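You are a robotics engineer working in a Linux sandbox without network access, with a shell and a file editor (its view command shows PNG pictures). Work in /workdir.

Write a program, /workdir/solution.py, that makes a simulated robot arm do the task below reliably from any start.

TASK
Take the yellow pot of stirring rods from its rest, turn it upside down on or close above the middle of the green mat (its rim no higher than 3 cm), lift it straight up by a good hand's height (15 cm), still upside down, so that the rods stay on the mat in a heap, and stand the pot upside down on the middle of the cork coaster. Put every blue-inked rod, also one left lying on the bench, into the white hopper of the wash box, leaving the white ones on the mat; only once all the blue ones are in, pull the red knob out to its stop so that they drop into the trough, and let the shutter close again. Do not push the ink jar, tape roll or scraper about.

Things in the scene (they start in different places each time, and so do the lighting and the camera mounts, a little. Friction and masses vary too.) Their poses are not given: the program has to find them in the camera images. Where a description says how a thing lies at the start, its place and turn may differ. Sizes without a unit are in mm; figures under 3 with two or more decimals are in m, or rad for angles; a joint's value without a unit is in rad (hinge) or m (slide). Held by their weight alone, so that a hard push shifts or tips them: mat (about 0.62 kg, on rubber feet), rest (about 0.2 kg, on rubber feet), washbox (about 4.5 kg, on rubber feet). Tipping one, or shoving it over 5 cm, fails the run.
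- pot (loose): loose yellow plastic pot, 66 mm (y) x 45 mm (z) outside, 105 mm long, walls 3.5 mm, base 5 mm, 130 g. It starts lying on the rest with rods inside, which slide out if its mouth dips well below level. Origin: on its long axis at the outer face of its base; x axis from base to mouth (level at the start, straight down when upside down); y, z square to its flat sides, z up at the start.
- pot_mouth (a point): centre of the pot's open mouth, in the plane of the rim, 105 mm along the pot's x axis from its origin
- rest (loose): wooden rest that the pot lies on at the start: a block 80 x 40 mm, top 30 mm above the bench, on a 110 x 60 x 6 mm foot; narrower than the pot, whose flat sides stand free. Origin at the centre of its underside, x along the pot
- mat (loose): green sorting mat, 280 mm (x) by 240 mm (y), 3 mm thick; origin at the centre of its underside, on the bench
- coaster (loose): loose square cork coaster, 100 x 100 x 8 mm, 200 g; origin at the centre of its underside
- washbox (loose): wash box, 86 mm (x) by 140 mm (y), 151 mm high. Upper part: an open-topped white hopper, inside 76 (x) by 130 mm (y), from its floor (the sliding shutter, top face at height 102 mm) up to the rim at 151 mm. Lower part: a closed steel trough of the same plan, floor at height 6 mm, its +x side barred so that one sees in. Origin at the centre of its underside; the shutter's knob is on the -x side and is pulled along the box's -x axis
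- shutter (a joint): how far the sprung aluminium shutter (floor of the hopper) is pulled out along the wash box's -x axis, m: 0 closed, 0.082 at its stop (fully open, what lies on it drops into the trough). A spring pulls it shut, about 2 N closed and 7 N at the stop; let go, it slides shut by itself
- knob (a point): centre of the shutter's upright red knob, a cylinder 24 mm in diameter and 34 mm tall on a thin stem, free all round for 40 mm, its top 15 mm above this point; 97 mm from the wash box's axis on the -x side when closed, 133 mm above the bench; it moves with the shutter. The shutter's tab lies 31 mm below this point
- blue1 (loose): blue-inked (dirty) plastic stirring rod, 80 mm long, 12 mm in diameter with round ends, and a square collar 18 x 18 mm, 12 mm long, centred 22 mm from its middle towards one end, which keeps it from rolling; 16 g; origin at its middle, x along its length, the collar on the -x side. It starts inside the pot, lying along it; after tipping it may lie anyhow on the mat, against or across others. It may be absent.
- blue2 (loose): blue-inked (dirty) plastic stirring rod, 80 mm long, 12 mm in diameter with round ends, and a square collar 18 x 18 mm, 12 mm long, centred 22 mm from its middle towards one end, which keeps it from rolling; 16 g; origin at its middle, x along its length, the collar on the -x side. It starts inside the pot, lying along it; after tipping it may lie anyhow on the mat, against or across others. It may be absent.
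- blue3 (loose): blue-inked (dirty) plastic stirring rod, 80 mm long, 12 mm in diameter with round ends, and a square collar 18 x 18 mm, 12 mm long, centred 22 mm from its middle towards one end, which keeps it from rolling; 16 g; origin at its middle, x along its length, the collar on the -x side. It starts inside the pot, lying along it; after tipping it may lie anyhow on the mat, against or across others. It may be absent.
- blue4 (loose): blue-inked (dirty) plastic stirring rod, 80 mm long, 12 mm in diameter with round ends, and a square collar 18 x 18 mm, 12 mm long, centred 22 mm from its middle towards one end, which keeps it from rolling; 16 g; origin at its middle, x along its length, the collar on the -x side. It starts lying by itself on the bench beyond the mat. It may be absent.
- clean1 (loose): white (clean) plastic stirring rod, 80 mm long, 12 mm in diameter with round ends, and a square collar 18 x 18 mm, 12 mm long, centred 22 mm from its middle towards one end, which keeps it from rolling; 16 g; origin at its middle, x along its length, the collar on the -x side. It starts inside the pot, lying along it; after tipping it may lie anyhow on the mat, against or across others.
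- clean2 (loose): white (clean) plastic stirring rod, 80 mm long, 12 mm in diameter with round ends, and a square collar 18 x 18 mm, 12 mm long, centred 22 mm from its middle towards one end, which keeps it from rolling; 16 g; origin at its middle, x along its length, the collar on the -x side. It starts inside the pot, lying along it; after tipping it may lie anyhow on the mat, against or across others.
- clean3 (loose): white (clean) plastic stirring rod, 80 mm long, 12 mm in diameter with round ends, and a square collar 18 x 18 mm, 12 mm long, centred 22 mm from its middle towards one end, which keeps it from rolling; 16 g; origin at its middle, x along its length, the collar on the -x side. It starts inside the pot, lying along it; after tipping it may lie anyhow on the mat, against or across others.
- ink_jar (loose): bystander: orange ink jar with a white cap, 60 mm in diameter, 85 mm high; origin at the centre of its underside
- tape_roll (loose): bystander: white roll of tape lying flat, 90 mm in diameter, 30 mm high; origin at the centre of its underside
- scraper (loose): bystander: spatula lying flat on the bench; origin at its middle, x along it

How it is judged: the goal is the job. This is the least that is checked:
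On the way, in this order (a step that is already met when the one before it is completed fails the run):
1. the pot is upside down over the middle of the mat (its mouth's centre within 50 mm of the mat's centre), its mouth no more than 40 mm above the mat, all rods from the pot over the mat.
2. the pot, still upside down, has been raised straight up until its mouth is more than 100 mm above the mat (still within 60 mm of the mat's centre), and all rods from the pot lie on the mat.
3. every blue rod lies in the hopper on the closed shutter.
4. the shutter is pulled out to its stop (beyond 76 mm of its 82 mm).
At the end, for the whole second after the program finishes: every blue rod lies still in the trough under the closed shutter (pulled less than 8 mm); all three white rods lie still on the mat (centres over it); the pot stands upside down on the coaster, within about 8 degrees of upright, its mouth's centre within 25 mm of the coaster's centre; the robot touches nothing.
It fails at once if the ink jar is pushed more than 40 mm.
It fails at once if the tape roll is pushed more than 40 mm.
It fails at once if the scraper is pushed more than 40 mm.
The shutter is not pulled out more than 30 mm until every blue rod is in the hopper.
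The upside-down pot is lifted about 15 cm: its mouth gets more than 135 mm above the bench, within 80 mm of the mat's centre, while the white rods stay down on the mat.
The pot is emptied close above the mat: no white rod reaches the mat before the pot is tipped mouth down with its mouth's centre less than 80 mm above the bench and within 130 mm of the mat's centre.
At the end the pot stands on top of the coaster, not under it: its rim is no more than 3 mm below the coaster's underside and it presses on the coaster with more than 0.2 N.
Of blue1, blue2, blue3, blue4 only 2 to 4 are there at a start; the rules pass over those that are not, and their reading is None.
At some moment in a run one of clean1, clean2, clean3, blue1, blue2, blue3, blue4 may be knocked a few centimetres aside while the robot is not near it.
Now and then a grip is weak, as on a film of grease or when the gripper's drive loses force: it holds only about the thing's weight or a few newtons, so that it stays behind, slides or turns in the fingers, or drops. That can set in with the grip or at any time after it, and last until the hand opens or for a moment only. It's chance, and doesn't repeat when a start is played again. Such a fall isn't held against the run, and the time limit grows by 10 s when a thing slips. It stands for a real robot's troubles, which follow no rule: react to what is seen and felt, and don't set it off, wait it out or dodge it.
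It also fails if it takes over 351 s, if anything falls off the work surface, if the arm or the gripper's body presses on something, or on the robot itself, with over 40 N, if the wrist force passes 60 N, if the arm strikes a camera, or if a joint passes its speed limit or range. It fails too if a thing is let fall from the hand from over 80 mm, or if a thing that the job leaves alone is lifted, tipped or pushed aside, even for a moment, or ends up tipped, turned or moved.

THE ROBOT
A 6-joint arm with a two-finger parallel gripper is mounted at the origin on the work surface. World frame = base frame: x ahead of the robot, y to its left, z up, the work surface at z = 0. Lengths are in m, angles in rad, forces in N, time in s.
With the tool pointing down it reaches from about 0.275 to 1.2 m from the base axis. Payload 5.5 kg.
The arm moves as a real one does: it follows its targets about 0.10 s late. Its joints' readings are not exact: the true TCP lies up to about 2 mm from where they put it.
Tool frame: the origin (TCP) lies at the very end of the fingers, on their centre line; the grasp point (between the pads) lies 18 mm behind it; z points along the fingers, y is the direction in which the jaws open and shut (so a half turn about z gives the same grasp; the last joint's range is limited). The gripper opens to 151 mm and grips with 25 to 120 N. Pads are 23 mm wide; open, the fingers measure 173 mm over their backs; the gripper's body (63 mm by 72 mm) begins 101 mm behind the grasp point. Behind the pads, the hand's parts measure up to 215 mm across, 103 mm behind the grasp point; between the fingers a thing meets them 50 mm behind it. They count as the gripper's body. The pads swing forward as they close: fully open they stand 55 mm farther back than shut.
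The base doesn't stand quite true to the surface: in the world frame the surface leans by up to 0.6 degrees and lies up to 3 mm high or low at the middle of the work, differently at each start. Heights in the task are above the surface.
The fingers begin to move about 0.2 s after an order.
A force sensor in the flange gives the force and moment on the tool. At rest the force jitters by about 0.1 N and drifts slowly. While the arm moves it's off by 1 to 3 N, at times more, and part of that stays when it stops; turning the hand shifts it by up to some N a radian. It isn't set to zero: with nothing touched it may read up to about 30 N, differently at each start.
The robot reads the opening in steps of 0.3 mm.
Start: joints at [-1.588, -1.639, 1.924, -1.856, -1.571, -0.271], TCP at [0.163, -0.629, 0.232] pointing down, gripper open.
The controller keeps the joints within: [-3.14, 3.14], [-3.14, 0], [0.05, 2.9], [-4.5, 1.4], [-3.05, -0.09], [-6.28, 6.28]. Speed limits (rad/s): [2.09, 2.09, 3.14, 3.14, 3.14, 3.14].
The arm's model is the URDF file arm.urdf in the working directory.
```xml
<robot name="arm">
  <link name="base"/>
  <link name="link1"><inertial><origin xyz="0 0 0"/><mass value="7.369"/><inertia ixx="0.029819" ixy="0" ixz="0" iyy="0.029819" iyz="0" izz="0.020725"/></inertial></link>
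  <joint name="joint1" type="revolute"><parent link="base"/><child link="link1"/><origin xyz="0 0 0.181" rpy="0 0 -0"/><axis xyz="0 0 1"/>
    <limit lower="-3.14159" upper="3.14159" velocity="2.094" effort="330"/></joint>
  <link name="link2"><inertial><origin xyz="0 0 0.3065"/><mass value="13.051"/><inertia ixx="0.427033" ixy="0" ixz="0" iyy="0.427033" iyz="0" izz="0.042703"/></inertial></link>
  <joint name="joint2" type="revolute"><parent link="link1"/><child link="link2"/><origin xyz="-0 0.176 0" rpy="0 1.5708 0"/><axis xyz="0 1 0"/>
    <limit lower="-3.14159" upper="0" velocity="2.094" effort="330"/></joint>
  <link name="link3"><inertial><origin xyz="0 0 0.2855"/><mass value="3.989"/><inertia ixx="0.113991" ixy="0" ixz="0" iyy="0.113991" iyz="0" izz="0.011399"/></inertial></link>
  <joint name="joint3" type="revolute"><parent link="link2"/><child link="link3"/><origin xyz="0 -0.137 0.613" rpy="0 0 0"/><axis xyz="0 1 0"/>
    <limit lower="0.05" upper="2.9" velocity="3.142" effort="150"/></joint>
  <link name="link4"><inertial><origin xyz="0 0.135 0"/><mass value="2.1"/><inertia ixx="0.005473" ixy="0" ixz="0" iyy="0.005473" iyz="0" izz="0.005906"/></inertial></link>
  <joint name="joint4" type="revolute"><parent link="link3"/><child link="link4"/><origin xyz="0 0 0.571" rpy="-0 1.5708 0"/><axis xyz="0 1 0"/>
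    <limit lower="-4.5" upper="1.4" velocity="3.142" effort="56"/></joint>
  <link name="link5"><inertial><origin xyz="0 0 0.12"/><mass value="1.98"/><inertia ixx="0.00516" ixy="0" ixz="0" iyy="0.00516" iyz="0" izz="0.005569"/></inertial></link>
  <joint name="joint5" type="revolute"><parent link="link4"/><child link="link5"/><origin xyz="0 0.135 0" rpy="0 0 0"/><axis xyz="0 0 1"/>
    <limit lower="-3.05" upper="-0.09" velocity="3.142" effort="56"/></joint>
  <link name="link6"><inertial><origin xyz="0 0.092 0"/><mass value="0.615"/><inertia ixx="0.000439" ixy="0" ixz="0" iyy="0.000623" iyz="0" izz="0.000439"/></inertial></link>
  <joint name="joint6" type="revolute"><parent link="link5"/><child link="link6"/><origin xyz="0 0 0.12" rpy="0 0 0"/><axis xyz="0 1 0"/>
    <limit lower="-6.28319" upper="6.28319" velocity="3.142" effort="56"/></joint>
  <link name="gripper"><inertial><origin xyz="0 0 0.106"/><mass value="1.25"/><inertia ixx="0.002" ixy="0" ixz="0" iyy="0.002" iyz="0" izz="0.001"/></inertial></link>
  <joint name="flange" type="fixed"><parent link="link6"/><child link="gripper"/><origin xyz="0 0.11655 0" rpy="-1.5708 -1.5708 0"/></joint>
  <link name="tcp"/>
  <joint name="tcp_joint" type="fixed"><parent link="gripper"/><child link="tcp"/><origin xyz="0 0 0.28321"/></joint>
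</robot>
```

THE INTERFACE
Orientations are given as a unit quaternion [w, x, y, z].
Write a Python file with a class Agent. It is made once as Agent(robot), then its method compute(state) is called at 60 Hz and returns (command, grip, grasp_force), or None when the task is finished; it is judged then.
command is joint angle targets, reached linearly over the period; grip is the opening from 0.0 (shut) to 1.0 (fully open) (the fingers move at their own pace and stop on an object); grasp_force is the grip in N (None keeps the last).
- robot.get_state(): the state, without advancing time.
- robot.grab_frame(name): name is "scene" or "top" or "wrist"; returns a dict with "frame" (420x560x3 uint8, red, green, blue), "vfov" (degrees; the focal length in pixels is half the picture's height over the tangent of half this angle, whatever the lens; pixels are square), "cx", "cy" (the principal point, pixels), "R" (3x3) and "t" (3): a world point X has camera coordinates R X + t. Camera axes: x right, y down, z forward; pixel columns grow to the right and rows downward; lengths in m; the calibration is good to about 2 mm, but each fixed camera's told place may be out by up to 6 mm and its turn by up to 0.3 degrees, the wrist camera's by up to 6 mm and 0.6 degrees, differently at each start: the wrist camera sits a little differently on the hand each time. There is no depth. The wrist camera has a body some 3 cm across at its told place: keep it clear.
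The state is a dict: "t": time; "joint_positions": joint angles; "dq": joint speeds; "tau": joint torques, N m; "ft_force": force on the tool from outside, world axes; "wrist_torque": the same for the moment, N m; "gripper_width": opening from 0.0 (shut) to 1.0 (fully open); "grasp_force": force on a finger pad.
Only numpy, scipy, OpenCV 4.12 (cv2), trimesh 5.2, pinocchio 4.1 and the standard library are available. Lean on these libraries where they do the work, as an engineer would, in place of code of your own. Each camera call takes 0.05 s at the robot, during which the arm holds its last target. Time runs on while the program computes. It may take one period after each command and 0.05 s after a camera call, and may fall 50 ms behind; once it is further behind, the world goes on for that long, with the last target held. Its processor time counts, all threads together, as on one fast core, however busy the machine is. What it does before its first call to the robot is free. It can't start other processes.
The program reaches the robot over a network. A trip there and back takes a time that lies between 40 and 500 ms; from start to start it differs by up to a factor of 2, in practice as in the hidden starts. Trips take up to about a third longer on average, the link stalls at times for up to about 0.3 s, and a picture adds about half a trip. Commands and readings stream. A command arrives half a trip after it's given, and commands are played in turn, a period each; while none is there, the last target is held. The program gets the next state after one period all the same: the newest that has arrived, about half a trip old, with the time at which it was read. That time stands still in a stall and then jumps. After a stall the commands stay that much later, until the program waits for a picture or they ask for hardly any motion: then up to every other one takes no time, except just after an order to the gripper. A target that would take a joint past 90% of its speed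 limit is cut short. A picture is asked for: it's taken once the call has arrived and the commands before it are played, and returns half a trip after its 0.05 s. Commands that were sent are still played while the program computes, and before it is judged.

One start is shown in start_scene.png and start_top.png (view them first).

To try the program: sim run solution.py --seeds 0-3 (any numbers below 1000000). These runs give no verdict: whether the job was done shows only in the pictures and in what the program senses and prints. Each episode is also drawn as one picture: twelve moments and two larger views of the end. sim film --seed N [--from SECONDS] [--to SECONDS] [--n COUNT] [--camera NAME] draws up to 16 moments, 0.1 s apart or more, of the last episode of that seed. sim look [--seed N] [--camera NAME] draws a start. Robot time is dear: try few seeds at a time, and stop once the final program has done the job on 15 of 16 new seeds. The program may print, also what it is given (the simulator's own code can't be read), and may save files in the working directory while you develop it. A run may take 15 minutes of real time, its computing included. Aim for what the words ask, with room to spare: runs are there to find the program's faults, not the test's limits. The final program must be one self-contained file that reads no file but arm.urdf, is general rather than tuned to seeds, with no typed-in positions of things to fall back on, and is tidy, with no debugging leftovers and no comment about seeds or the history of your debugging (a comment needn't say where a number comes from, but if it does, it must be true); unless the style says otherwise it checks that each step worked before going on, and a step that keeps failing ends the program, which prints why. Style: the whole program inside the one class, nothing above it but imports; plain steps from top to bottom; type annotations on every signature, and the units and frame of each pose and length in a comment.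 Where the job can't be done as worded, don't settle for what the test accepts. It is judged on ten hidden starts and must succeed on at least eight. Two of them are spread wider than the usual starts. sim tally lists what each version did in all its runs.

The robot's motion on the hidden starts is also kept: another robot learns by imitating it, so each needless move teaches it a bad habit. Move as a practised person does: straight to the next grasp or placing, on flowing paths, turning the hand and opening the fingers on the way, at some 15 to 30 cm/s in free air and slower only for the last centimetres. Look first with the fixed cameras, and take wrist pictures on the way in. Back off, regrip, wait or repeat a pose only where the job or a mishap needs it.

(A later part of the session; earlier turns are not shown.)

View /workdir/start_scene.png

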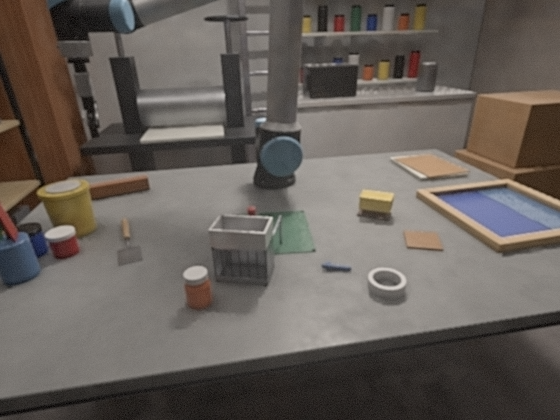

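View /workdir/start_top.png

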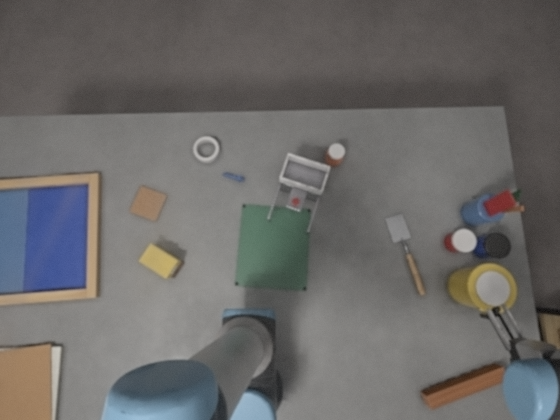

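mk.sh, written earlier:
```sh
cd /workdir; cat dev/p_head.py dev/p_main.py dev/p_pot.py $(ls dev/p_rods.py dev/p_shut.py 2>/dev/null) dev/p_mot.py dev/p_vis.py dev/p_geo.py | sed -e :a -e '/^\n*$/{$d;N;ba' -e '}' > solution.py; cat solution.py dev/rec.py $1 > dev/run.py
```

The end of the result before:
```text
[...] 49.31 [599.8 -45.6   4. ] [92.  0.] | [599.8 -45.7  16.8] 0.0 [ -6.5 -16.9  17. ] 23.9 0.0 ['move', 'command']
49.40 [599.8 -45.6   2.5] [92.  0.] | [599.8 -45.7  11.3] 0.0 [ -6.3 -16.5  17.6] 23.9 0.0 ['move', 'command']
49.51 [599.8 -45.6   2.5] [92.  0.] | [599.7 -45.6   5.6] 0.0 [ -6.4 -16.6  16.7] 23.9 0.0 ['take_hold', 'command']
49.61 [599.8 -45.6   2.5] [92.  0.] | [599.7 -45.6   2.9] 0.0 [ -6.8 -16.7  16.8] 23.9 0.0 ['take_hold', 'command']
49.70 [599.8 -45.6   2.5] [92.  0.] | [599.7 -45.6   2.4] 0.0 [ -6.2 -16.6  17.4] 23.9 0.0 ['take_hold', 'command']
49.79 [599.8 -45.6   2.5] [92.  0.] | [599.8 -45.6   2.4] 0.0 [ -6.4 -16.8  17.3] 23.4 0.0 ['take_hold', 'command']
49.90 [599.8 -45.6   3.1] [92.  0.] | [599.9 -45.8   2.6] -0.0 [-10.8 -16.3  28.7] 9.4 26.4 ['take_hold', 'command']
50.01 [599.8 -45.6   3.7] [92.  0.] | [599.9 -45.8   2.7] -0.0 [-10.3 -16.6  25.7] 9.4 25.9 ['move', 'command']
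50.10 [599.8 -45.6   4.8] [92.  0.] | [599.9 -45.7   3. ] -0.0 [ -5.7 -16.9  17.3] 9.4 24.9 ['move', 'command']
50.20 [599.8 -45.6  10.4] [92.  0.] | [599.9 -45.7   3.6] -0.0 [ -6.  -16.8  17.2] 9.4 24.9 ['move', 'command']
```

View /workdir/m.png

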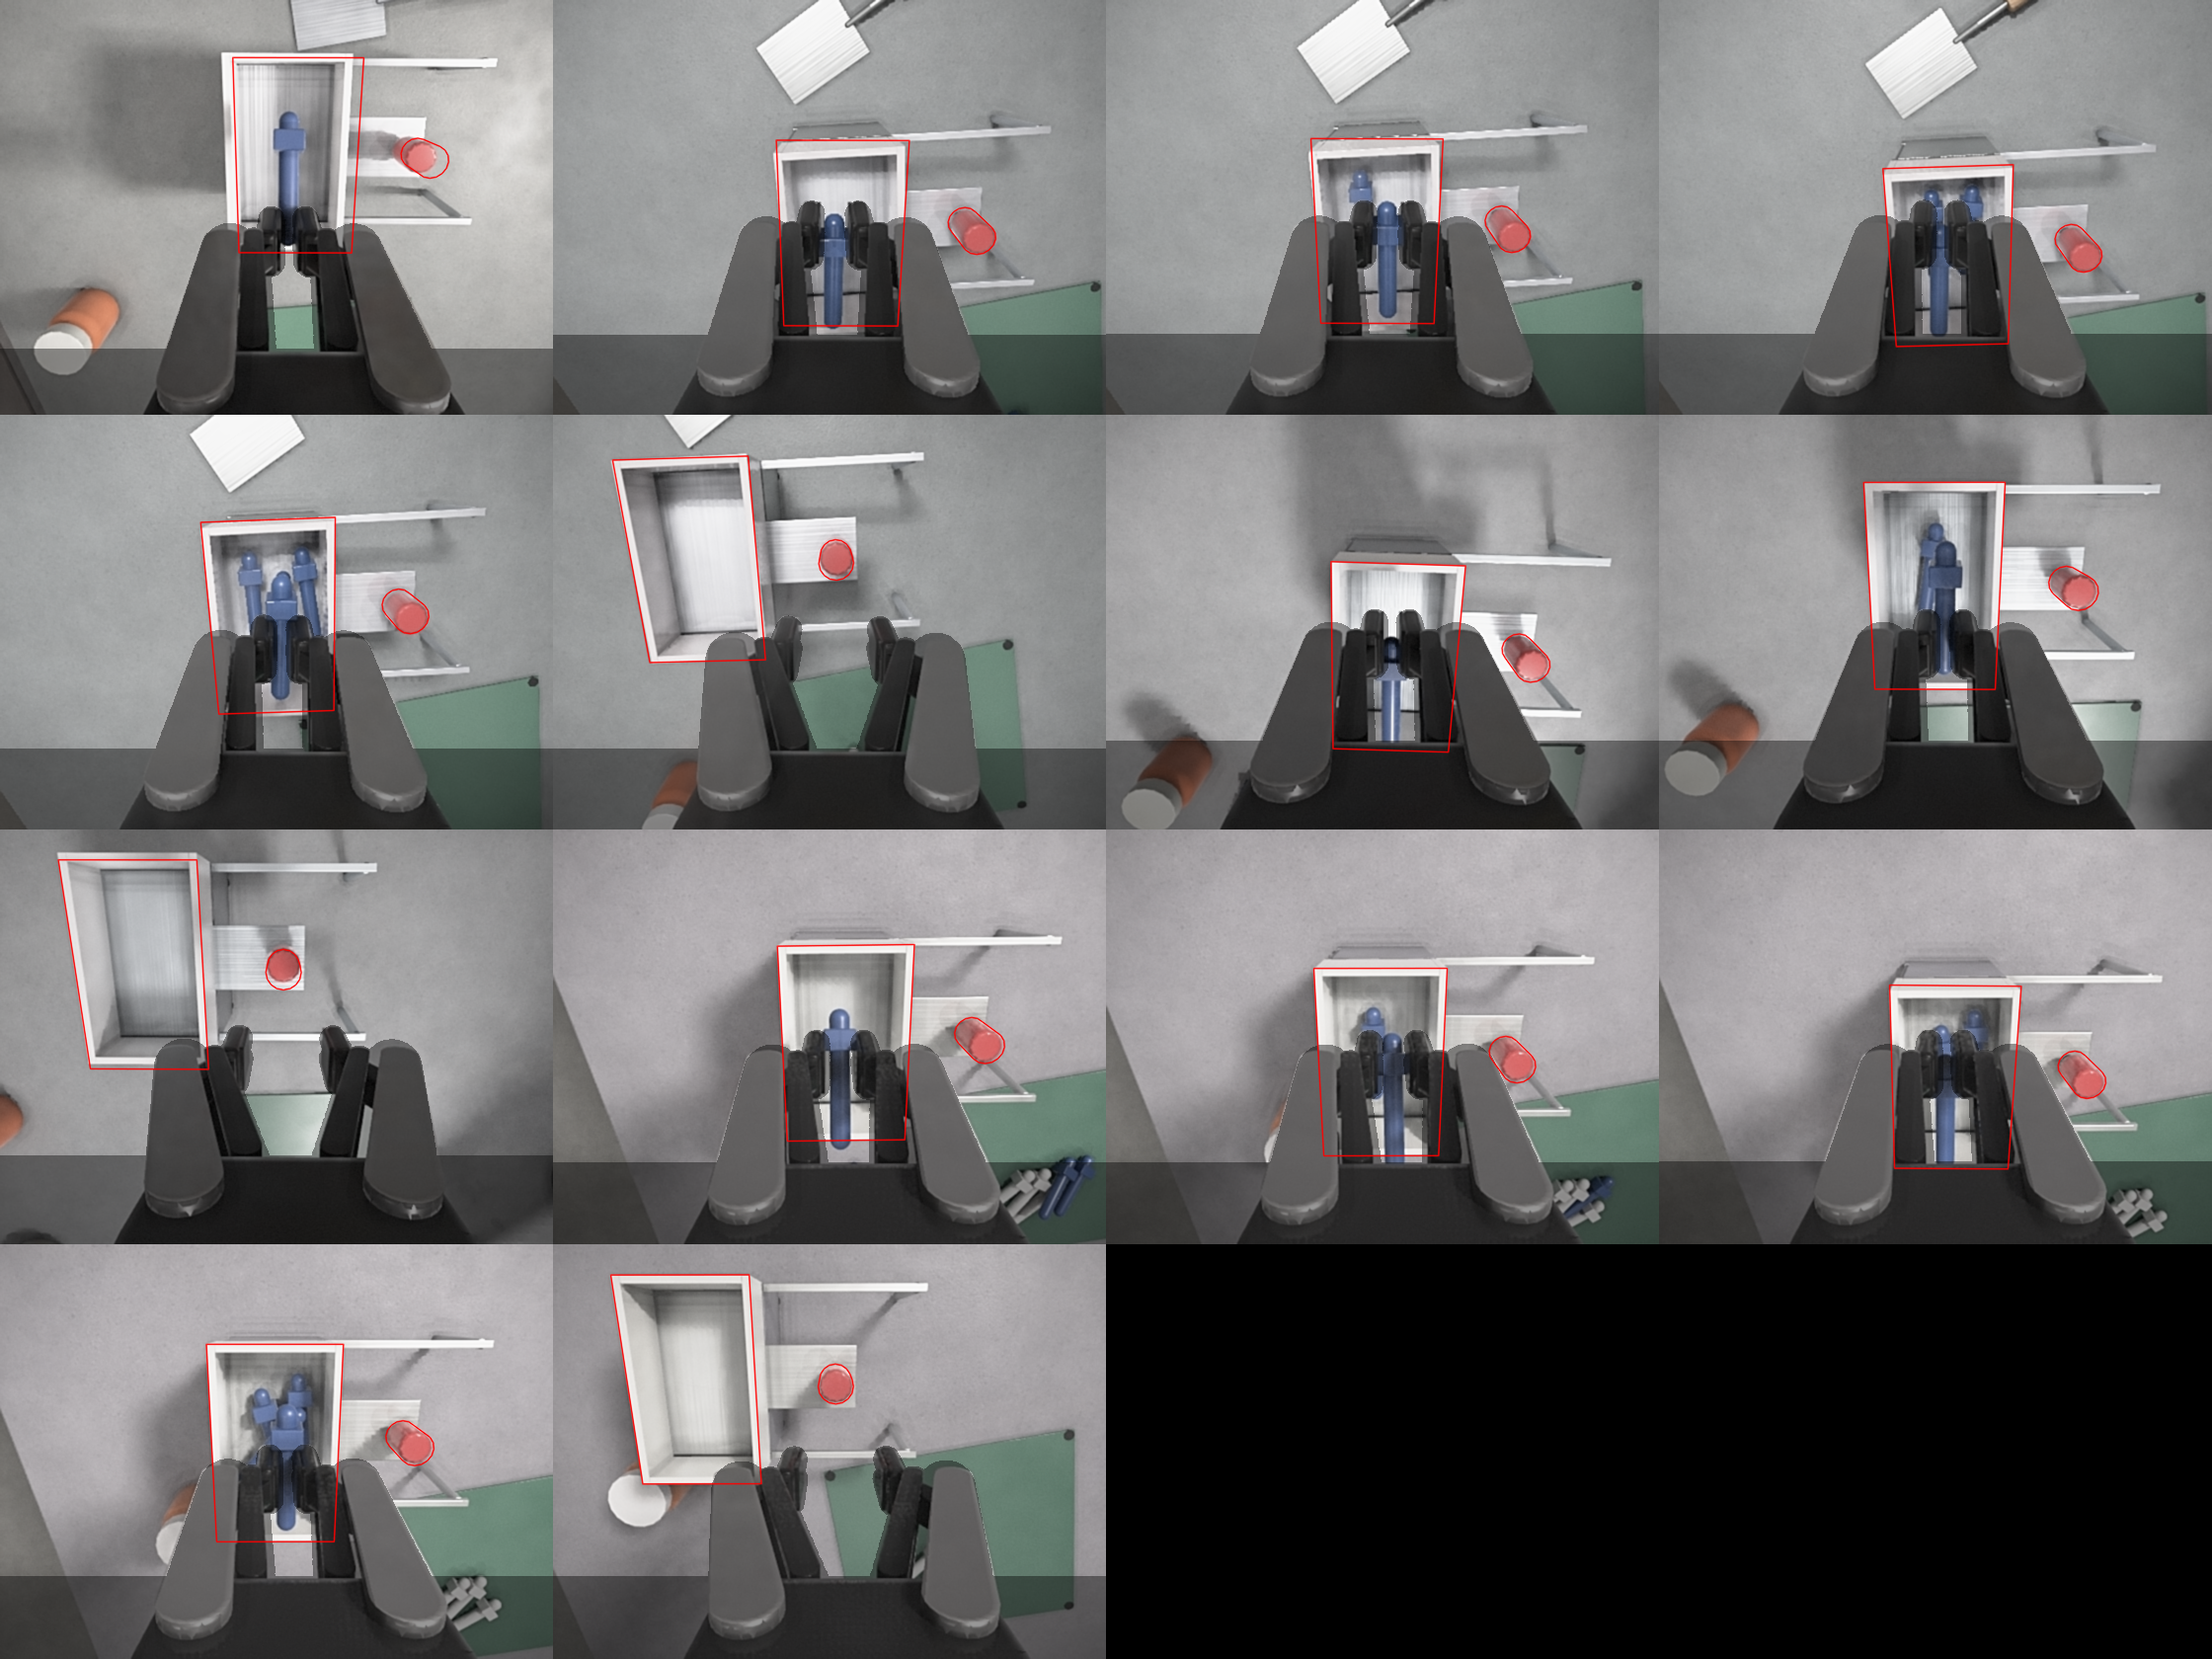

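```bash
cd /workdir && cat > dev/t7.py <<'E'
from t3 import *
ims=[]
for fn in sys.argv[1:]:
    S,F=load(fn); D=[f for f in F if f['tag'] in('drop_in_hopper','work_shutter')]
    for f in D[:1]+D[1:][-1:]:
        v=V(f); u=a.project(v,a.apply(a.places['box'],a.KNOB)).astype(int); w=np.s_[u[1]-45:u[1]+45,u[0]-45:u[0]+45]
        ims+=[cv2.resize(x,None,fx=3,fy=3,interpolation=cv2.INTER_CUBIC) for x in (f['frame'][w],np.dstack([np.uint8(a.tint(v,a.RED)[w].clip(0,1)*255)]*3))]
sheet(ims,6)
E
python3 dev/t7.py data/r_*cca9* data/r_*a7f7* data/r_*d5f8* data/r_*4ef0* data/old/r_1799221812_af1b.pkl
```

View /workdir/m.png

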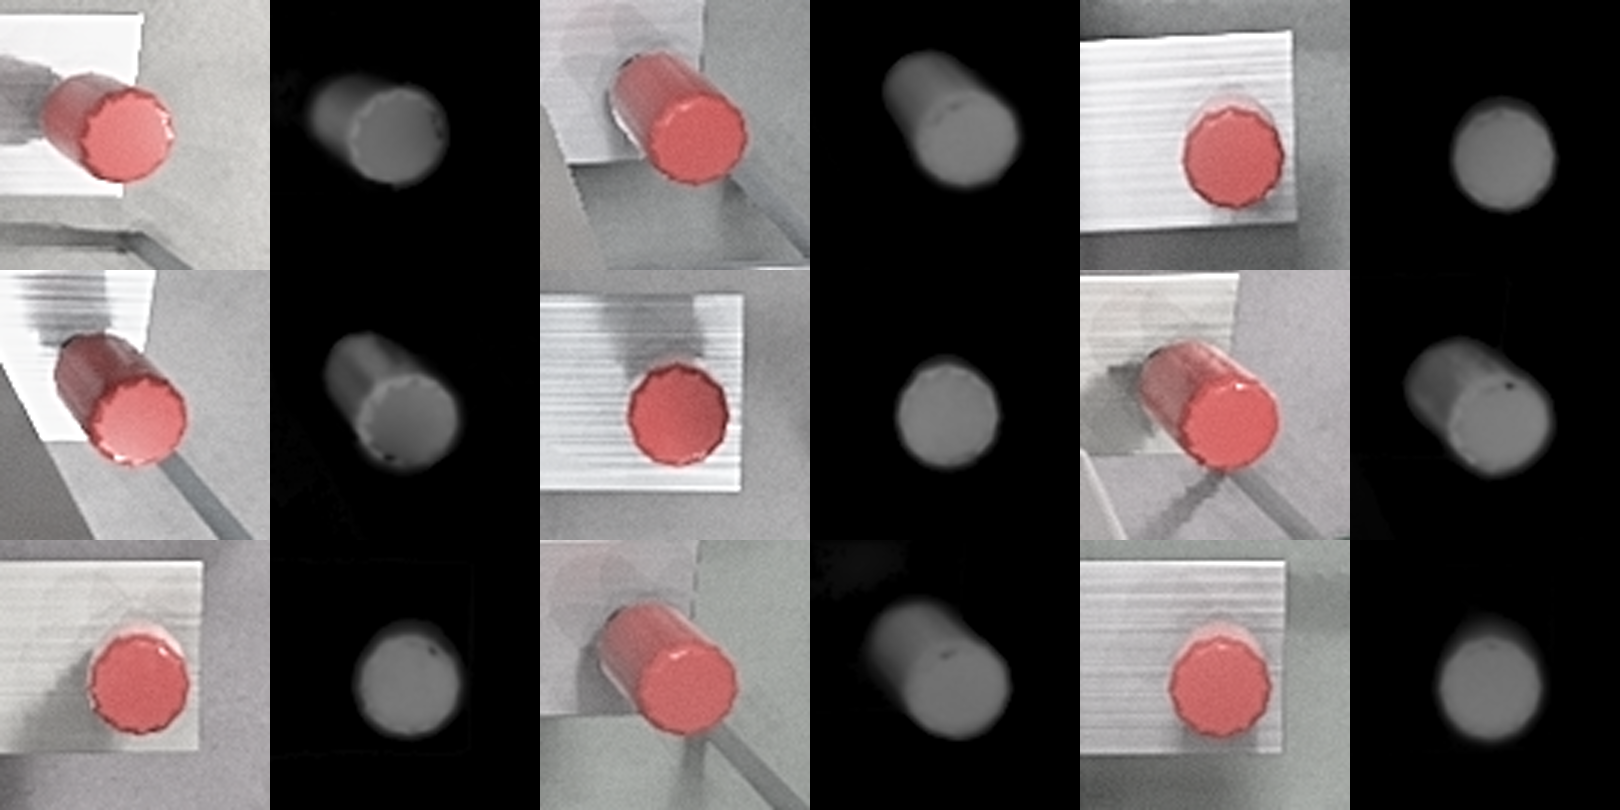

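```bash
cd /workdir && python3 - <<'E'
import sys; sys.path.insert(0,'dev'); from ed import *
sub('p_shut.py','    def measure_wash_box','    def blue_in_hopper','''    def measure_wash_box(self, view: SimpleNamespace) -> bool:
        """Place the wash box by its knob's top and the hopper's rim, if a wrist view shows them."""
        steps = np.arange(-70, 71) * 0.0005
        grid = self.grid(steps, steps, 0.0)
        pixels = self.project(view, self.apply(self.places["box"], grid + self.KNOB + [0, 0, 0.015]))
        radii = np.hypot(*np.meshgrid(steps[38:103], steps[38:103]))
        disc, ring = np.float32(radii < 0.012), np.float32(np.abs(radii - 0.0142) < 0.0018)
        match = cv2.filter2D(self.sample(self.tint(view, self.RED), pixels), -1,
                             disc / disc.sum() - ring / ring.sum(), borderType=cv2.BORDER_CONSTANT)
        best = np.unravel_index(match.argmax(), match.shape)
        covered = cv2.dilate(self.sample(view.hidden, pixels, 1), np.uint8(radii < 0.011))
        if match[best] < 0.15 or covered[best]:
            return False
        at_knob = self.places["box"] @ self.placement(self.KNOB + grid[best])
        loop = np.array([[1, 1], [1, -1], [-1, -1], [-1, 1]])
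        rim = np.vstack([loop * self.HOPPER[1, :2], loop[::-1] * (self.HOPPER[1, :2] - 0.005)])
        rim = np.c_[rim, np.full(8, self.HOPPER[1, 2])] - self.KNOB
        edges, white = np.c_[np.arange(8), [1, 2, 3, 0, 5, 6, 7, 4]], self.whiteness(view)
        fits = [self.fit(view, white, rim, at_knob @ self.placement([0, 0, 0], [0, 0, turn]),
                         [3e-4, 3e-4, 3e-4, 1e-4, 1e-4, 0.03], 4, edges) for turn in (0, 0.04, -0.04)]
        turned, share = max(fits, key=itemgetter(1))
        self.places["box"] = (turned if share > 0.45 else at_knob) @ self.placement(-self.KNOB)
        return True

''')
rep('p_shut.py','''            self.measure_wash_box(view)
            shut = np.linalg.norm(self.apply(self.places["box"], self.KNOB) - before) < 0.006
            if at_stop and shut and not''','''            seen = self.measure_wash_box(view)
            shut = seen and self.KNOB[0] + 0.006 > self.local("box", before)[0]
            if at_stop and shut and not''')
rep('p_rods.py','''        if not self.box_measured:
            self.measure_wash_box(view)
''','''        self.measure_wash_box(view)
''')
rep('p_main.py','''        self.box_measured = False  # the wash box has been seen from near
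''','')
rep('rec.py',"_Base.measure_wash_box(s,v); d=np.linalg.inv(a)@s.places['box']; s.say('box shift',(d[:3,3]*1e3).round(1),np.degrees(d[1,0]).round(1))","r=_Base.measure_wash_box(s,v); d=np.linalg.inv(a)@s.places['box']; s.say('box shift',r,(d[:3,3]*1e3).round(1),np.degrees(d[1,0]).round(1)); return r")
rep('t6.py',"try: a.measure_wash_box(v)","try: t=time.time(); sh.append(a.measure_wash_box(v)); sh.append(round(time.time()-t,2))")
E
sh dev/mk.sh; python3 dev/t6.py data/r_*cca9* data/r_*a7f7* data/r_*d5f8* data/r_*4ef0* data/old/r_1799221* data/old/r_1799220655*
```

View /workdir/m.png

```text
cca9.pkl drop ['0.65', '0.65', '0.65', 'True', '0.09'] [ 7.5 -2.9] [ 7.5 -2.5] -0.2
a7f7.pkl drop ['0.19', '0.59', '0.22', 'True', '0.08'] [-0.3  0.1] [-0.1 -5.6] 3.3
a7f7.pkl drop ['0.23', '0.52', '0.09', 'True', '0.06'] [-0.5  0.5] [-0.3 -5.3] 3.4
a7f7.pkl drop ['0.37', '0.37', '0.14', 'True', '0.06'] [ 1. -6.] [ 1. -6.] -0.0
a7f7.pkl drop ['0.57', '0.57', '0.12', 'True', '0.06'] [ 0.2 -2.2] [ 0.3 -6.4] 2.5
a7f7.pkl work ['0.84', '0.84', '0.84', 'True', '0.06'] [-2.4  1.6] [-2.3 -3.4] 3.0
d5f8.pkl drop ['0.75', '0.1', '0.32', 'True', '0.05'] [ 4.6 -4.6] [ 4.7 -1.9] -1.6
d5f8.pkl drop ['0.83', '0.15', '0.83', 'True', '0.06'] [ 4.6 -4.3] [ 4.6 -1.5] -1.7
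d5f8.pkl work ['0.77', '0.17', '0.77', 'True', '0.06'] [ 4.3 -4.1] [ 4.3 -1.3] -1.7
4ef0.pkl drop ['0.51', '0.52', '0.51', 'True', '0.06'] [1.8 0.2] [ 1.8 -0.5] 0.4
4ef0.pkl drop ['0.31', '0.51', '0.32', 'True', '0.06'] [1.7 0.1] [ 1.7 -0.8] 0.5
4ef0.pkl drop ['0.34', '0.58', '0.27', 'True', '0.05'] [1.7 0. ] [ 1.7 -0.9] 0.5
4ef0.pkl drop ['0.52', '0.55', '0.52', 'True', '0.06'] [1.9 0.1] [ 1.9 -0.4] 0.3
4ef0.pkl work ['0.65', '0.13', '0.65', 'True', '0.06'] [1.8 0.3] [ 1.8 -0.3] 0.3
93e5.pkl drop ['0.87', '0.24', '0.87', 'True', '0.06'] [-2.8 -1.9] [-2.8 -0.7] -0.7
93e5.pkl drop ['0.86', '0.87', '0.86', 'True', '0.06'] [-2.8 -2. ] [-2.8 -0.8] -0.7
93e5.pkl drop ['0.87', '0.87', '0.87', 'True', '0.06'] [-2.7 -1.9] [-2.7 -0.8] -0.6
93e5.pkl work ['0.81', '0.81', '0.81', 'True', '0.06'] [-3.6 -1.9] [-3.6 -0.6] -0.7
ca97.pkl drop ['0.82', '0.11', '0.82', 'True', '0.06'] [ 2.3 -4.4] [ 2.4 -0.9] -2.1
ca97.pkl drop ['0.86', '0.23', '0.88', 'True', '0.06'] [ 2.3 -4.1] [ 2.4 -0.6] -2.1
ca97.pkl drop ['0.73', '0.12', '0.73', 'True', '0.06'] [ 2.  -4.4] [ 2.1 -0.8] -2.2
ca97.pkl drop ['0.71', '0.28', '0.71', 'True', '0.06'] [ 1.8 -4.6] [ 1.8 -1. ] -2.1
ca97.pkl work ['0.84', '0.84', '0.84', 'True', '0.06'] [ 2.1 -3.9] [ 2.2 -0.2] -2.2
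29cd.pkl drop ['0.58', '0.58', '0.58', 'True', '0.09'] [3.2 0.1] [ 3.3 -4.1] 2.5
29cd.pkl drop ['0.89', '0.88', '0.89', 'True', '0.09'] [2.8 3. ] [ 2.9 -1.6] 2.7
29cd.pkl drop ['0.1', '0.63', '0.15', 'True', '0.09'] [2.3 3.8] [ 2.4 -0.6] 2.6
29cd.pkl drop ['0.63', '0.63', '0.17', 'True', '0.09'] [2.1 3.3] [ 2.3 -1.4] 2.8
29cd.pkl work ['0.14', '0.83', '0.14', 'True', '0.1'] [0.5 3.9] [ 0.6 -0.1] 2.3
af1b.pkl drop ['0.62', '0.62', '0.3', 'True', '0.09'] [ 2.5 -0.9] [ 2.6 -2.6] 1.0
af1b.pkl drop ['0.63', '0.73', '0.65', 'True', '0.09'] [ 2.6 -0.9] [ 2.6 -2.6] 1.0
af1b.pkl drop ['0.86', '0.86', '0.86', 'True', '0.08'] [ 2.7 -0.8] [ 2.7 -2.4] 0.9
af1b.pkl drop ['0.66', '0.79', '0.79', 'True', '0.09'] [ 2.5 -0.9] [ 2.5 -2.6] 1.0
af1b.pkl drop ['0.6', '0.77', '0.77', 'True', '0.09'] [ 2.3 -0.8] [ 2.3 -2.2] 0.8
af1b.pkl work ['0.93', '0.93', '0.93', 'True', '0.09'] [ 2.3 -0.8] [ 2.3 -2.2] 0.8
df1d.pkl drop ['0.67', '0.27', '0.67', 'True', '0.1'] [-1.7  3.1] [-1.7  3.4] -0.2
df1d.pkl drop ['False', '0.01'] [-0.  0.] [-0.  0.] -0.0
df1d.pkl drop ['False', '0.01'] [-0.  0.] [-0.  0.] -0.0
0a38.pkl drop ['0.81', '0.81', '0.81', 'True', '0.09'] [ 3.  -2.9] [ 3.  -3.5] 0.4
0a38.pkl drop ['0.75', '0.75', '0.75', 'True', '0.09'] [ 3.  -2.9] [ 3.  -3.3] 0.2
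0a38.pkl drop ['0.82', '0.82', '0.22', 'True', '0.09'] [ 2.8 -2.8] [ 2.8 -3.4] 0.3
0a38.pkl drop ['0.78', '0.78', '0.78', 'True', '0.09'] [ 3.  -2.8] [ 3.  -3.4] 0.3
0a38.pkl work ['0.68', '0.68', '0.69', 'True', '0.1'] [ 3.2 -2.5] [ 3.2 -3. ] 0.3
59eb.pkl drop ['0.81', '0.79', '0.32', 'True', '0.09'] [ 2.5 -2. ] [ 2.5 -3.3] 0.7
59eb.pkl drop ['0.85', '0.85', '0.21', 'True', '0.1'] [ 2.6 -2.1] [ 2.6 -3.1] 0.6
59eb.pkl drop ['0.79', '0.79', '0.26', 'True', '0.09'] [ 2.4 -2.1] [ 2.4 -3.5] 0.8
59eb.pkl work ['0.64', '0.64', '0.64', 'True', '0.09'] [ 2.  -1.7] [ 2.  -2.5] 0.5
6516.pkl drop ['0.54', '0.57', '0.57', 'True', '0.1'] [ 6.2 -1. ] [ 6.2 -0.7] -0.1
6516.pkl drop ['0.63', '0.63', '0.32', 'True', '0.09'] [ 6.  -1.1] [ 6. -1.] -0.0
6516.pkl work ['0.68', '0.17', '0.68', 'True', '0.1'] [ 5.5 -0.6] [ 5.5 -0.3] -0.2
dfc3.pkl drop ['0.82', '0.82', '0.82', 'True', '0.09'] [ 5.3 -1.4] [ 5.3 -0.1] -0.7
dfc3.pkl drop ['False', '0.01'] [ 0. -0.] [ 0. -0.] 0.0
dfc3.pkl drop ['0.86', '0.86', '0.86', 'True', '0.09'] [ 4.5 -1.5] [4.5 0.1] -0.9
dfc3.pkl work ['0.69', '0.43', '0.69', 'True', '0.1'] [ 4.6 -1.4] [4.6 0.3] -1.0
```

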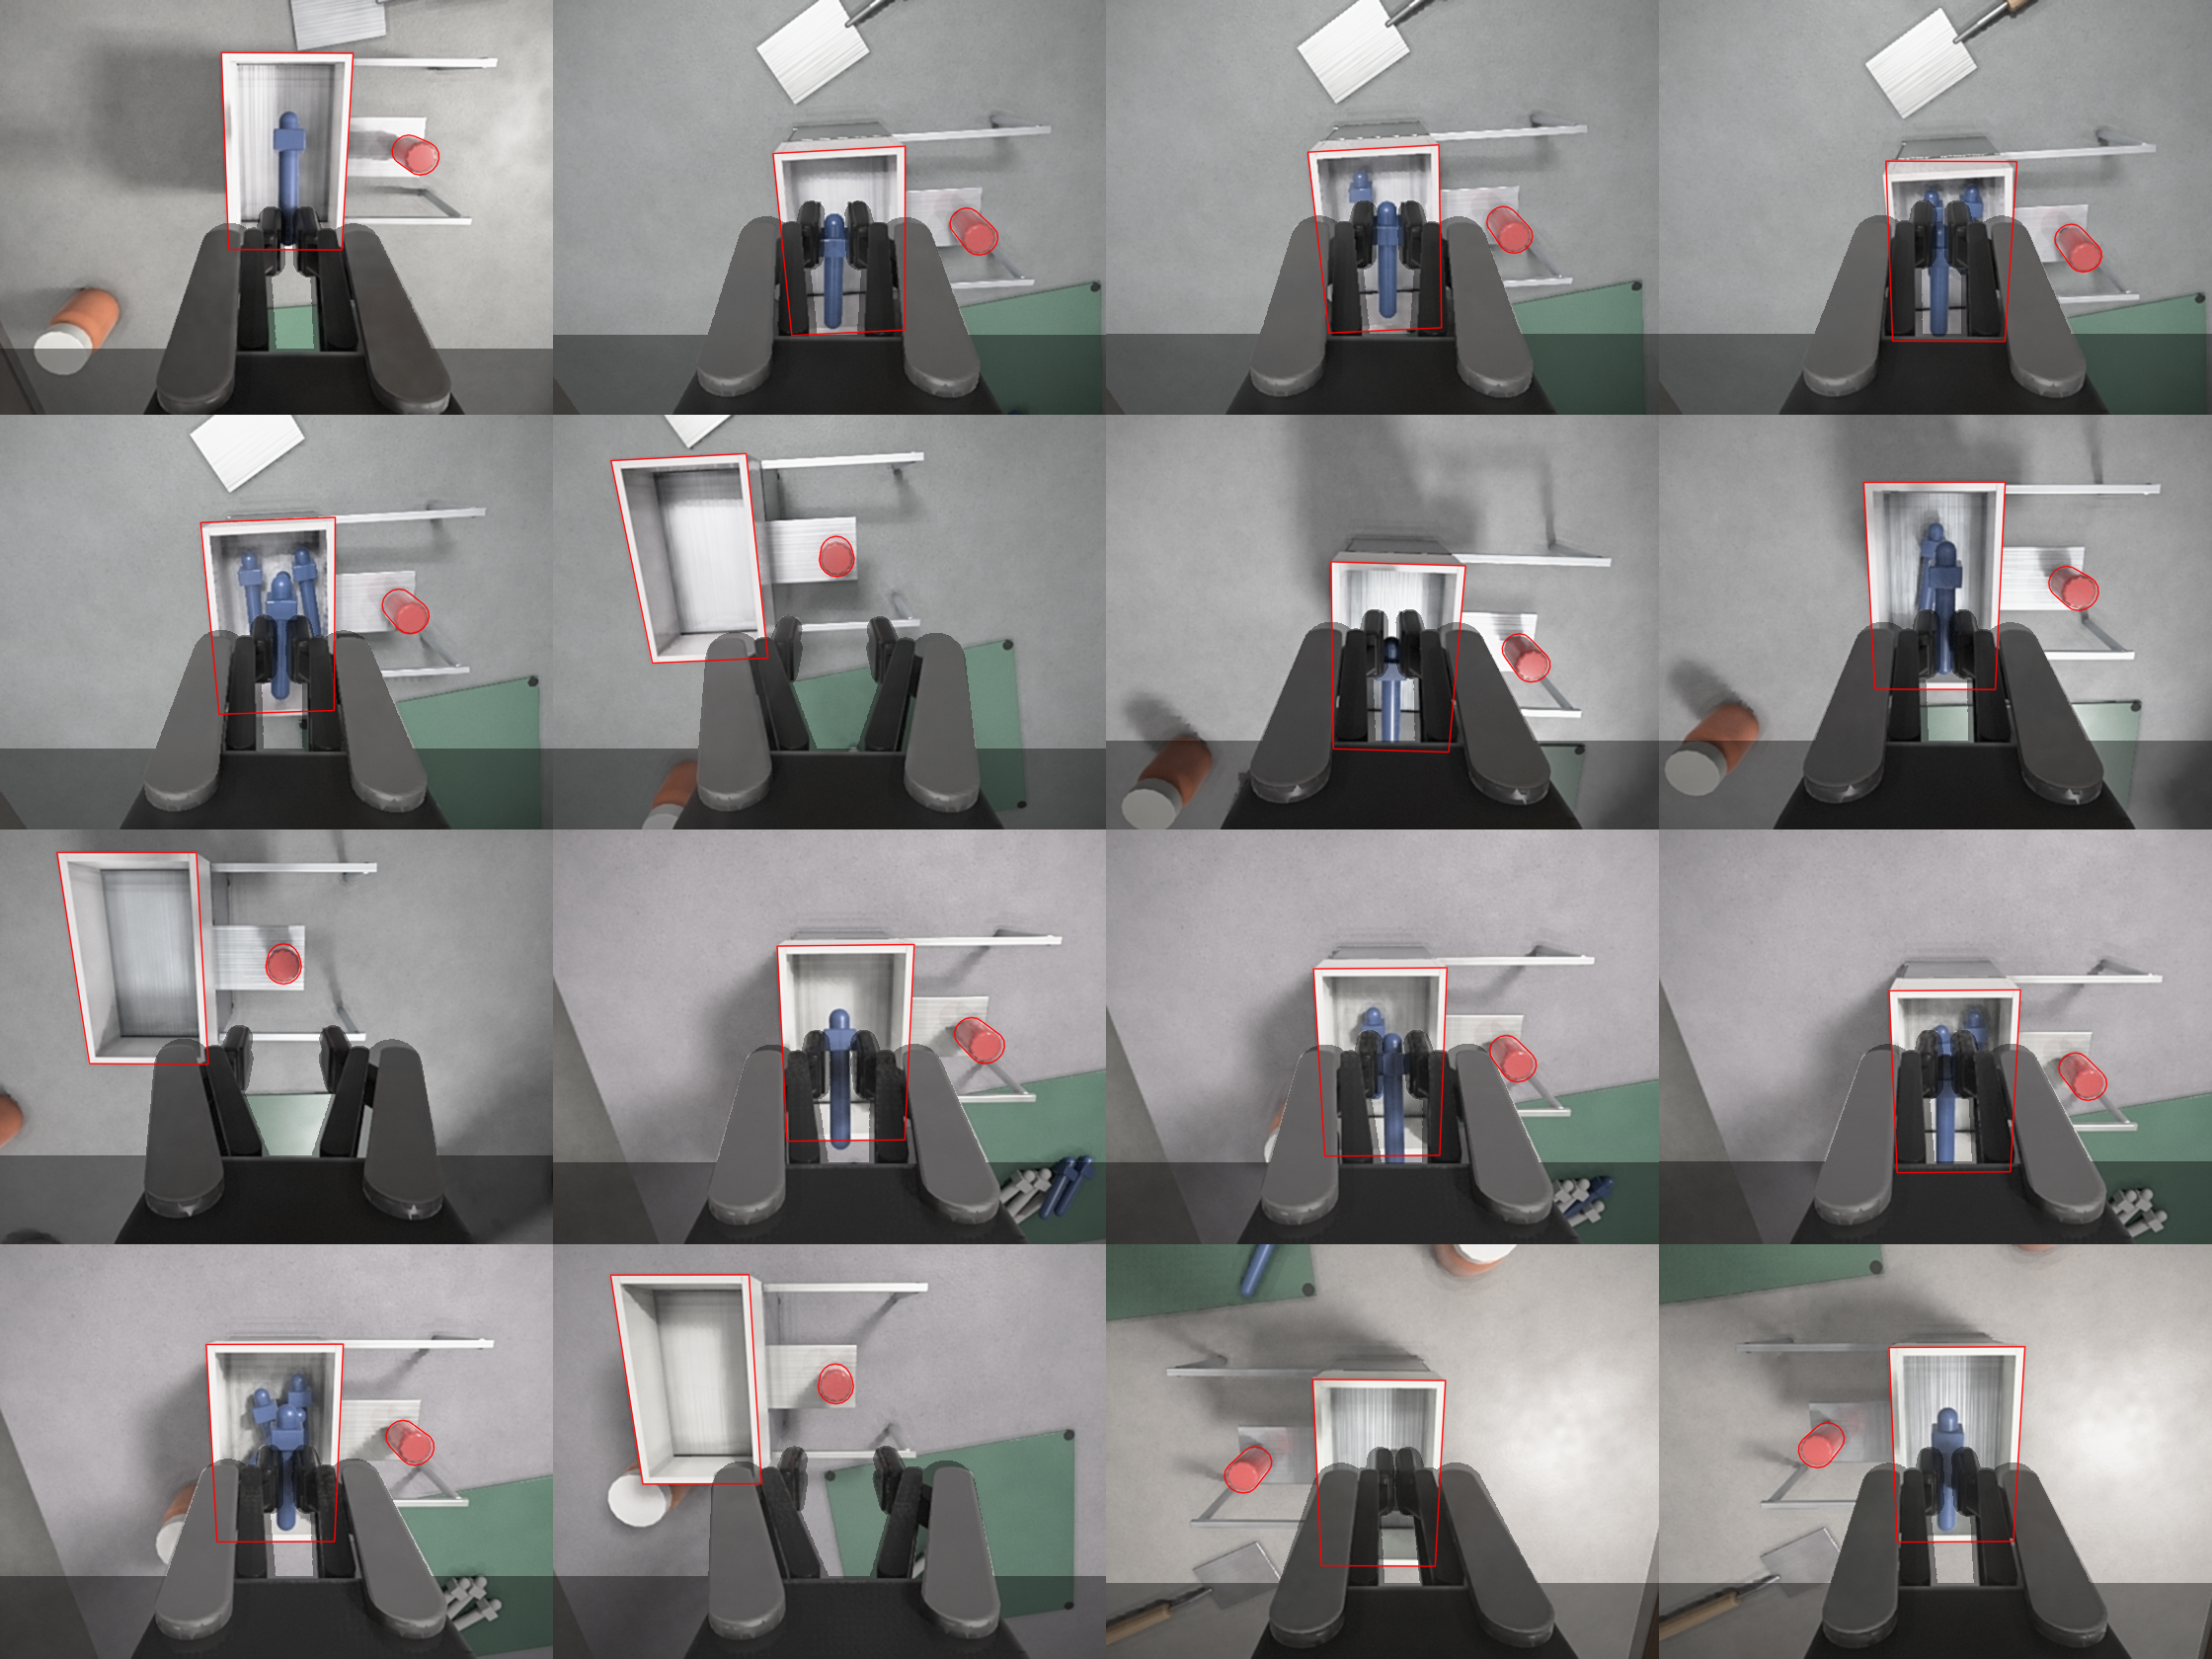

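```bash
cd /workdir && python3 - <<'E'
import sys; sys.path.insert(0,'dev'); from ed import *
sub('p_shut.py','        for _ in range(self.MOST_TRIES):','    def pull_knob','''        box, ajar = self.places["box"], 0.0  # m, how far the shutter has stayed open
        for _ in range(self.MOST_TRIES):
            yaw = self.hand_yaw(self.yaw_of(box[:3, 1]), self.apply(box, self.KNOB), 0.5)
            at_knob = self.knob_pose(ajar + 0.002, yaw)  # so as never to press the shutter in
            yield from self.travel(self.shifted(at_knob, 0.045), 0.042, [(at_knob, 0.12)])
            try:
                at_stop = yield from self.pull_knob(yaw)
            except self.Slip:
                at_stop = False
            yield from self.open_fingers(0.042)
            away = at_knob + np.r_[0.04 * self.heading(yaw) + 0.075 * self.UP, 0.0, 0.0]
            yield from self.move([(self.shifted(self.pose, 0.045), 0.2), (away, 0.2)])
            view = yield from self.glance()
            knob = self.find_knob(view)
            self.require(knob is not None, "the knob is not back at the wash box")
            ajar = self.KNOB[0] - knob[0]
            if at_stop and ajar < 0.006 and not self.blue_in_hopper(view):
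                return
            self.report("the hopper is not seen empty and shut; pulling again")
        raise self.Failure("the shutter does not empty the hopper")

''')
sub('p_shut.py','    def measure_wash_box','    def blue_in_hopper','''    def find_knob(self, view: SimpleNamespace) -> np.ndarray | None:
        """The knob's centre (m, wash box frame), if a wrist view shows the whole of its red top."""
        steps = np.arange(-70, 71) * 0.0005
        grid = self.KNOB + self.grid(steps, steps, 0.0)
        pixels = self.project(view, self.apply(self.places["box"], grid + 0.015 * self.UP))
        radii = np.hypot(*np.meshgrid(steps[38:103], steps[38:103]))
        disc, ring = np.float32(radii < 0.012), np.float32(np.abs(radii - 0.0142) < 0.0018)
        match = cv2.filter2D(self.sample(self.tint(view, self.RED), pixels), -1,
                             disc / disc.sum() - ring / ring.sum(), borderType=cv2.BORDER_CONSTANT)
        best = np.unravel_index(match.argmax(), match.shape)
        covered = cv2.dilate(self.sample(view.hidden, pixels, 1), np.uint8(radii < 0.011))
        return grid[best] if match[best] > 0.15 and not covered[best] else None

    def measure_wash_box(self, view: SimpleNamespace) -> None:
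        """Place the wash box by its knob and the hopper's rim, as far as a wrist view shows them."""
        knob = self.find_knob(view)
        if knob is None:
            return
        at_knob = self.places["box"] @ self.placement(knob)
        loop = np.array([[1, 1], [1, -1], [-1, -1], [-1, 1]])
        rim = np.vstack([loop * self.HOPPER[1, :2], loop[::-1] * (self.HOPPER[1, :2] - 0.005)])
        rim = np.c_[rim, np.full(8, self.HOPPER[1, 2])] - self.KNOB
        edges, white = np.c_[np.arange(8), [1, 2, 3, 0, 5, 6, 7, 4]], self.whiteness(view)
        guesses = [at_knob @ self.placement([0, 0, 0], [0, 0, turn]) for turn in (0, 0.04, -0.04)]
        fits = [self.fit(view, white, rim, guess, [3e-4, 3e-4, 3e-4, 1e-4, 1e-4, 0.03], 4, edges)
                for guess in guesses]
        turned, share = max(fits, key=itemgetter(1))
        self.places["box"] = (turned if share > 0.45 else at_knob) @ self.placement(-self.KNOB)

''')
rep('p_shut.py','by its knob and the hopper\'s rim, as far as a wrist view shows them.','by its knob and the hopper\'s rim, if a wrist view shows them.')
E
sh dev/mk.sh; awk 'length>100{print FILENAME":"FNR": "length": "$0}' dev/p_*.py
python3 - <<'E'
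import ast,re
src=open('/workdir/solution.py').read(); t=ast.parse(src)
print([type(n).__name__ for n in t.body], len(src.splitlines()))
for n in ast.walk(t):
    if isinstance(n,ast.Lambda): print('lambda',n.lineno)
    if isinstance(n,ast.FunctionDef):
        if n.returns is None or any(a.annotation is None for a in n.args.args if a.arg!='self'): print('anno',n.name)
        if not ast.get_docstring(n): print('doc',n.name)
        if len(re.findall(r'\b'+n.name+r'\b',src))<2: print('unused',n.name)
        names=[x for x in ast.walk(n) if isinstance(x,ast.Name)]
        for s in {x.id for x in names if isinstance(x.ctx,ast.Store)}-{x.id for x in names if isinstance(x.ctx,ast.Load)}-{'_'}: print('unusedvar',n.name,s)
attrs={x.attr for x in ast.walk(t) if isinstance(x,ast.Attribute) and isinstance(x.value,ast.Name) and x.value.id=='self'}
for a in attrs:
    if len(re.findall(r'\b'+a+r'\b',src))<2: print('once',a)
for c in set(re.findall(r'\b[A-Z][A-Z_]{2,}\b',src)):
    if 'self.'+c not in src: print('const',c,end='; ')
E
python3 dev/t6.py data/r_*cca9* data/r_*a7f7* | head; sed -n '/--- pictures/,$p' solution.py | head -80
```

```text
['ImportFrom', 'ImportFrom', 'ImportFrom', 'ImportFrom', 'ImportFrom', 'Import', 'Import', 'Import', 'ImportFrom', 'ImportFrom', 'ClassDef'] 1632
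doc __init__
unused __init__
unused compute
const RETR_EXTERNAL; const INTER_AREA; const INTER_LINEAR; const CHAIN_APPROX_NONE; const MORPH_CLOSE; const BORDER_CONSTANT; const TCP; cca9.pkl drop ['0.65', '0.65', '0.65', 'None', '0.11'] [ 7.5 -2.9] [ 7.5 -2.5] -0.2
a7f7.pkl drop ['0.19', '0.59', '0.22', 'None', '0.14'] [-0.3  0.1] [-0.1 -5.6] 3.3
a7f7.pkl drop ['0.23', '0.52', '0.09', 'None', '0.11'] [-0.5  0.5] [-0.3 -5.3] 3.4
a7f7.pkl drop ['0.37', '0.37', '0.14', 'None', '0.1'] [ 1. -6.] [ 1. -6.] -0.0
a7f7.pkl drop ['0.57', '0.57', '0.12', 'None', '0.1'] [ 0.2 -2.2] [ 0.3 -6.4] 2.5
a7f7.pkl work ['0.84', '0.84', '0.84', 'None', '0.11'] [-2.4  1.6] [-2.3 -3.4] 3.0
    # ------------------------------------------------------------------ pictures

    def look(self, camera: str) -> SimpleNamespace:
        """Take a view, with the camera's told placement corrected as far as is known."""
        shot = self.robot.grab_frame(camera)
        told = np.eye(4)
        told[:3, :3], told[:3, 3] = shot["R"].T, -shot["R"].T @ shot["t"]
        rgb = cv2.GaussianBlur(shot["frame"].astype(np.float32), (0, 0), 0.7)
        view = SimpleNamespace(
            rgb=rgb, hsv=cv2.cvtColor(rgb, cv2.COLOR_RGB2HSV),
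            hidden=np.zeros(rgb.shape[:2], np.uint8), joints=self.joints, told=told,
            camera=told @ self.camera_error[camera], centre=np.array([shot["cx"], shot["cy"]]),
            focal=len(rgb) / 2 / np.tan(np.radians(shot["vfov"]) / 2))
        if camera == "wrist":
            tool = view.tool = told @ np.linalg.inv(self.mount)
            centres, radii = self.finger_balls(self.opening())
            self.paint(view, view.hidden, self.apply(tool, centres), radii + 0.0015)
            body_edge = self.project(view, self.apply(tool, self.FINGER_EDGES[-1, 0]))
            view.hidden[int(body_edge[1]) - 2:] = 1
        return view

    def glance(self) -> Step:
        """Take a wrist view once the arm has caught up with its last target."""
        yield from self.wait(0.1)
        return self.look("wrist")

    def silhouette(self, view: SimpleNamespace, solids: Sequence[np.ndarray]) -> np.ndarray:
        """A mask of the pixels covered by convex solids, each given by its world points (m)."""
        mask = np.zeros_like(view.hidden)
        for points in solids:
            cv2.fillConvexPoly(mask, cv2.convexHull(np.int32(self.project(view, points))), 1)
        return mask

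    def paint(self, view: SimpleNamespace, mask: np.ndarray, centres: np.ndarray,
              radii: np.ndarray | float) -> None:
        """Mark in `mask` the pixels covered by balls with world centres and radii (m)."""
        depths = np.maximum((centres - view.camera[:3, 3]) @ view.camera[:3, 2], 0.01)
        for pixel, size in zip(self.project(view, centres), view.focal * radii / depths):
            cv2.circle(mask, np.int32(16 * pixel).tolist(), int(16 * size), 1, -1, shift=4)

    @staticmethod
    def project(view: SimpleNamespace, points: np.ndarray) -> np.ndarray:
        """The pixels at which world points (m) appear."""
        seen = (points - view.camera[:3, 3]) @ view.camera[:3, :3]
        return view.focal * seen[..., :2] / np.maximum(seen[..., 2:], 0.01) + view.centre

    def unproject(self, view: SimpleNamespace, pixels: np.ndarray, height: float) -> np.ndarray:
        """The world points (m) seen at some pixels, if they lie `height` (m) above the bench."""
        rays = np.c_[(pixels - view.centre) / view.focal, np.ones(len(pixels))]
        rays, eye = rays @ view.camera[:3, :3].T, view.camera[:3, 3]
        drop = self.bench_height(eye) + height - eye[2]
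        return eye + rays * (drop / (rays[:, 2] - rays[:, :2] @ self.bench[:2]))[:, None]

    @staticmethod
    def sample(image: np.ndarray, pixels: np.ndarray, outside: float = 0.0) -> np.ndarray:
        """An image's values at an array of pixels, or the value `outside` beyond its border."""
        grid = pixels.reshape(len(pixels), -1, 2).astype(np.float32)
        values = cv2.remap(image, grid, None, cv2.INTER_LINEAR, borderValue=[outside] * 4)
        return values.reshape(pixels.shape[:-1] + image.shape[2:])

    @staticmethod
    def tint(view: SimpleNamespace, colour: tuple[int, int]) -> np.ndarray:
        """An image of how saturated (0 to 1) each pixel is, zero where its hue is another."""
        hue, saturation, value = cv2.split(view.hsv)
        off = np.abs((hue - colour[0] + 180) % 360 - 180)
        return np.clip(3 - 2 * off / colour[1], 0, 1) * saturation * value / (value + 12)

    @staticmethod
    def whiteness(view: SimpleNamespace) -> np.ndarray:
        """An image that is high where the view is bright and colourless."""
        return np.log(view.rgb.min(2) + 20) - np.maximum(view.hsv[..., 1] - 0.15, 0)

    def spots(self, view: SimpleNamespace, mask: np.ndarray) -> np.ndarray:
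        """World points (m) at a rod's height, on every fourth pixel well inside a mask."""
        inside = cv2.erode(np.uint8(mask), np.ones((5, 5)))[::4, ::4]
        return self.unproject(view, 4 * np.argwhere(inside)[:, ::-1], 0.012)

    def patches(self, view: SimpleNamespace, colour: tuple[int, int], least: float,
                height: float) -> list[SimpleNamespace]:
        """Patches with at least some tint, as rectangles `height` (m) above the bench."""
```

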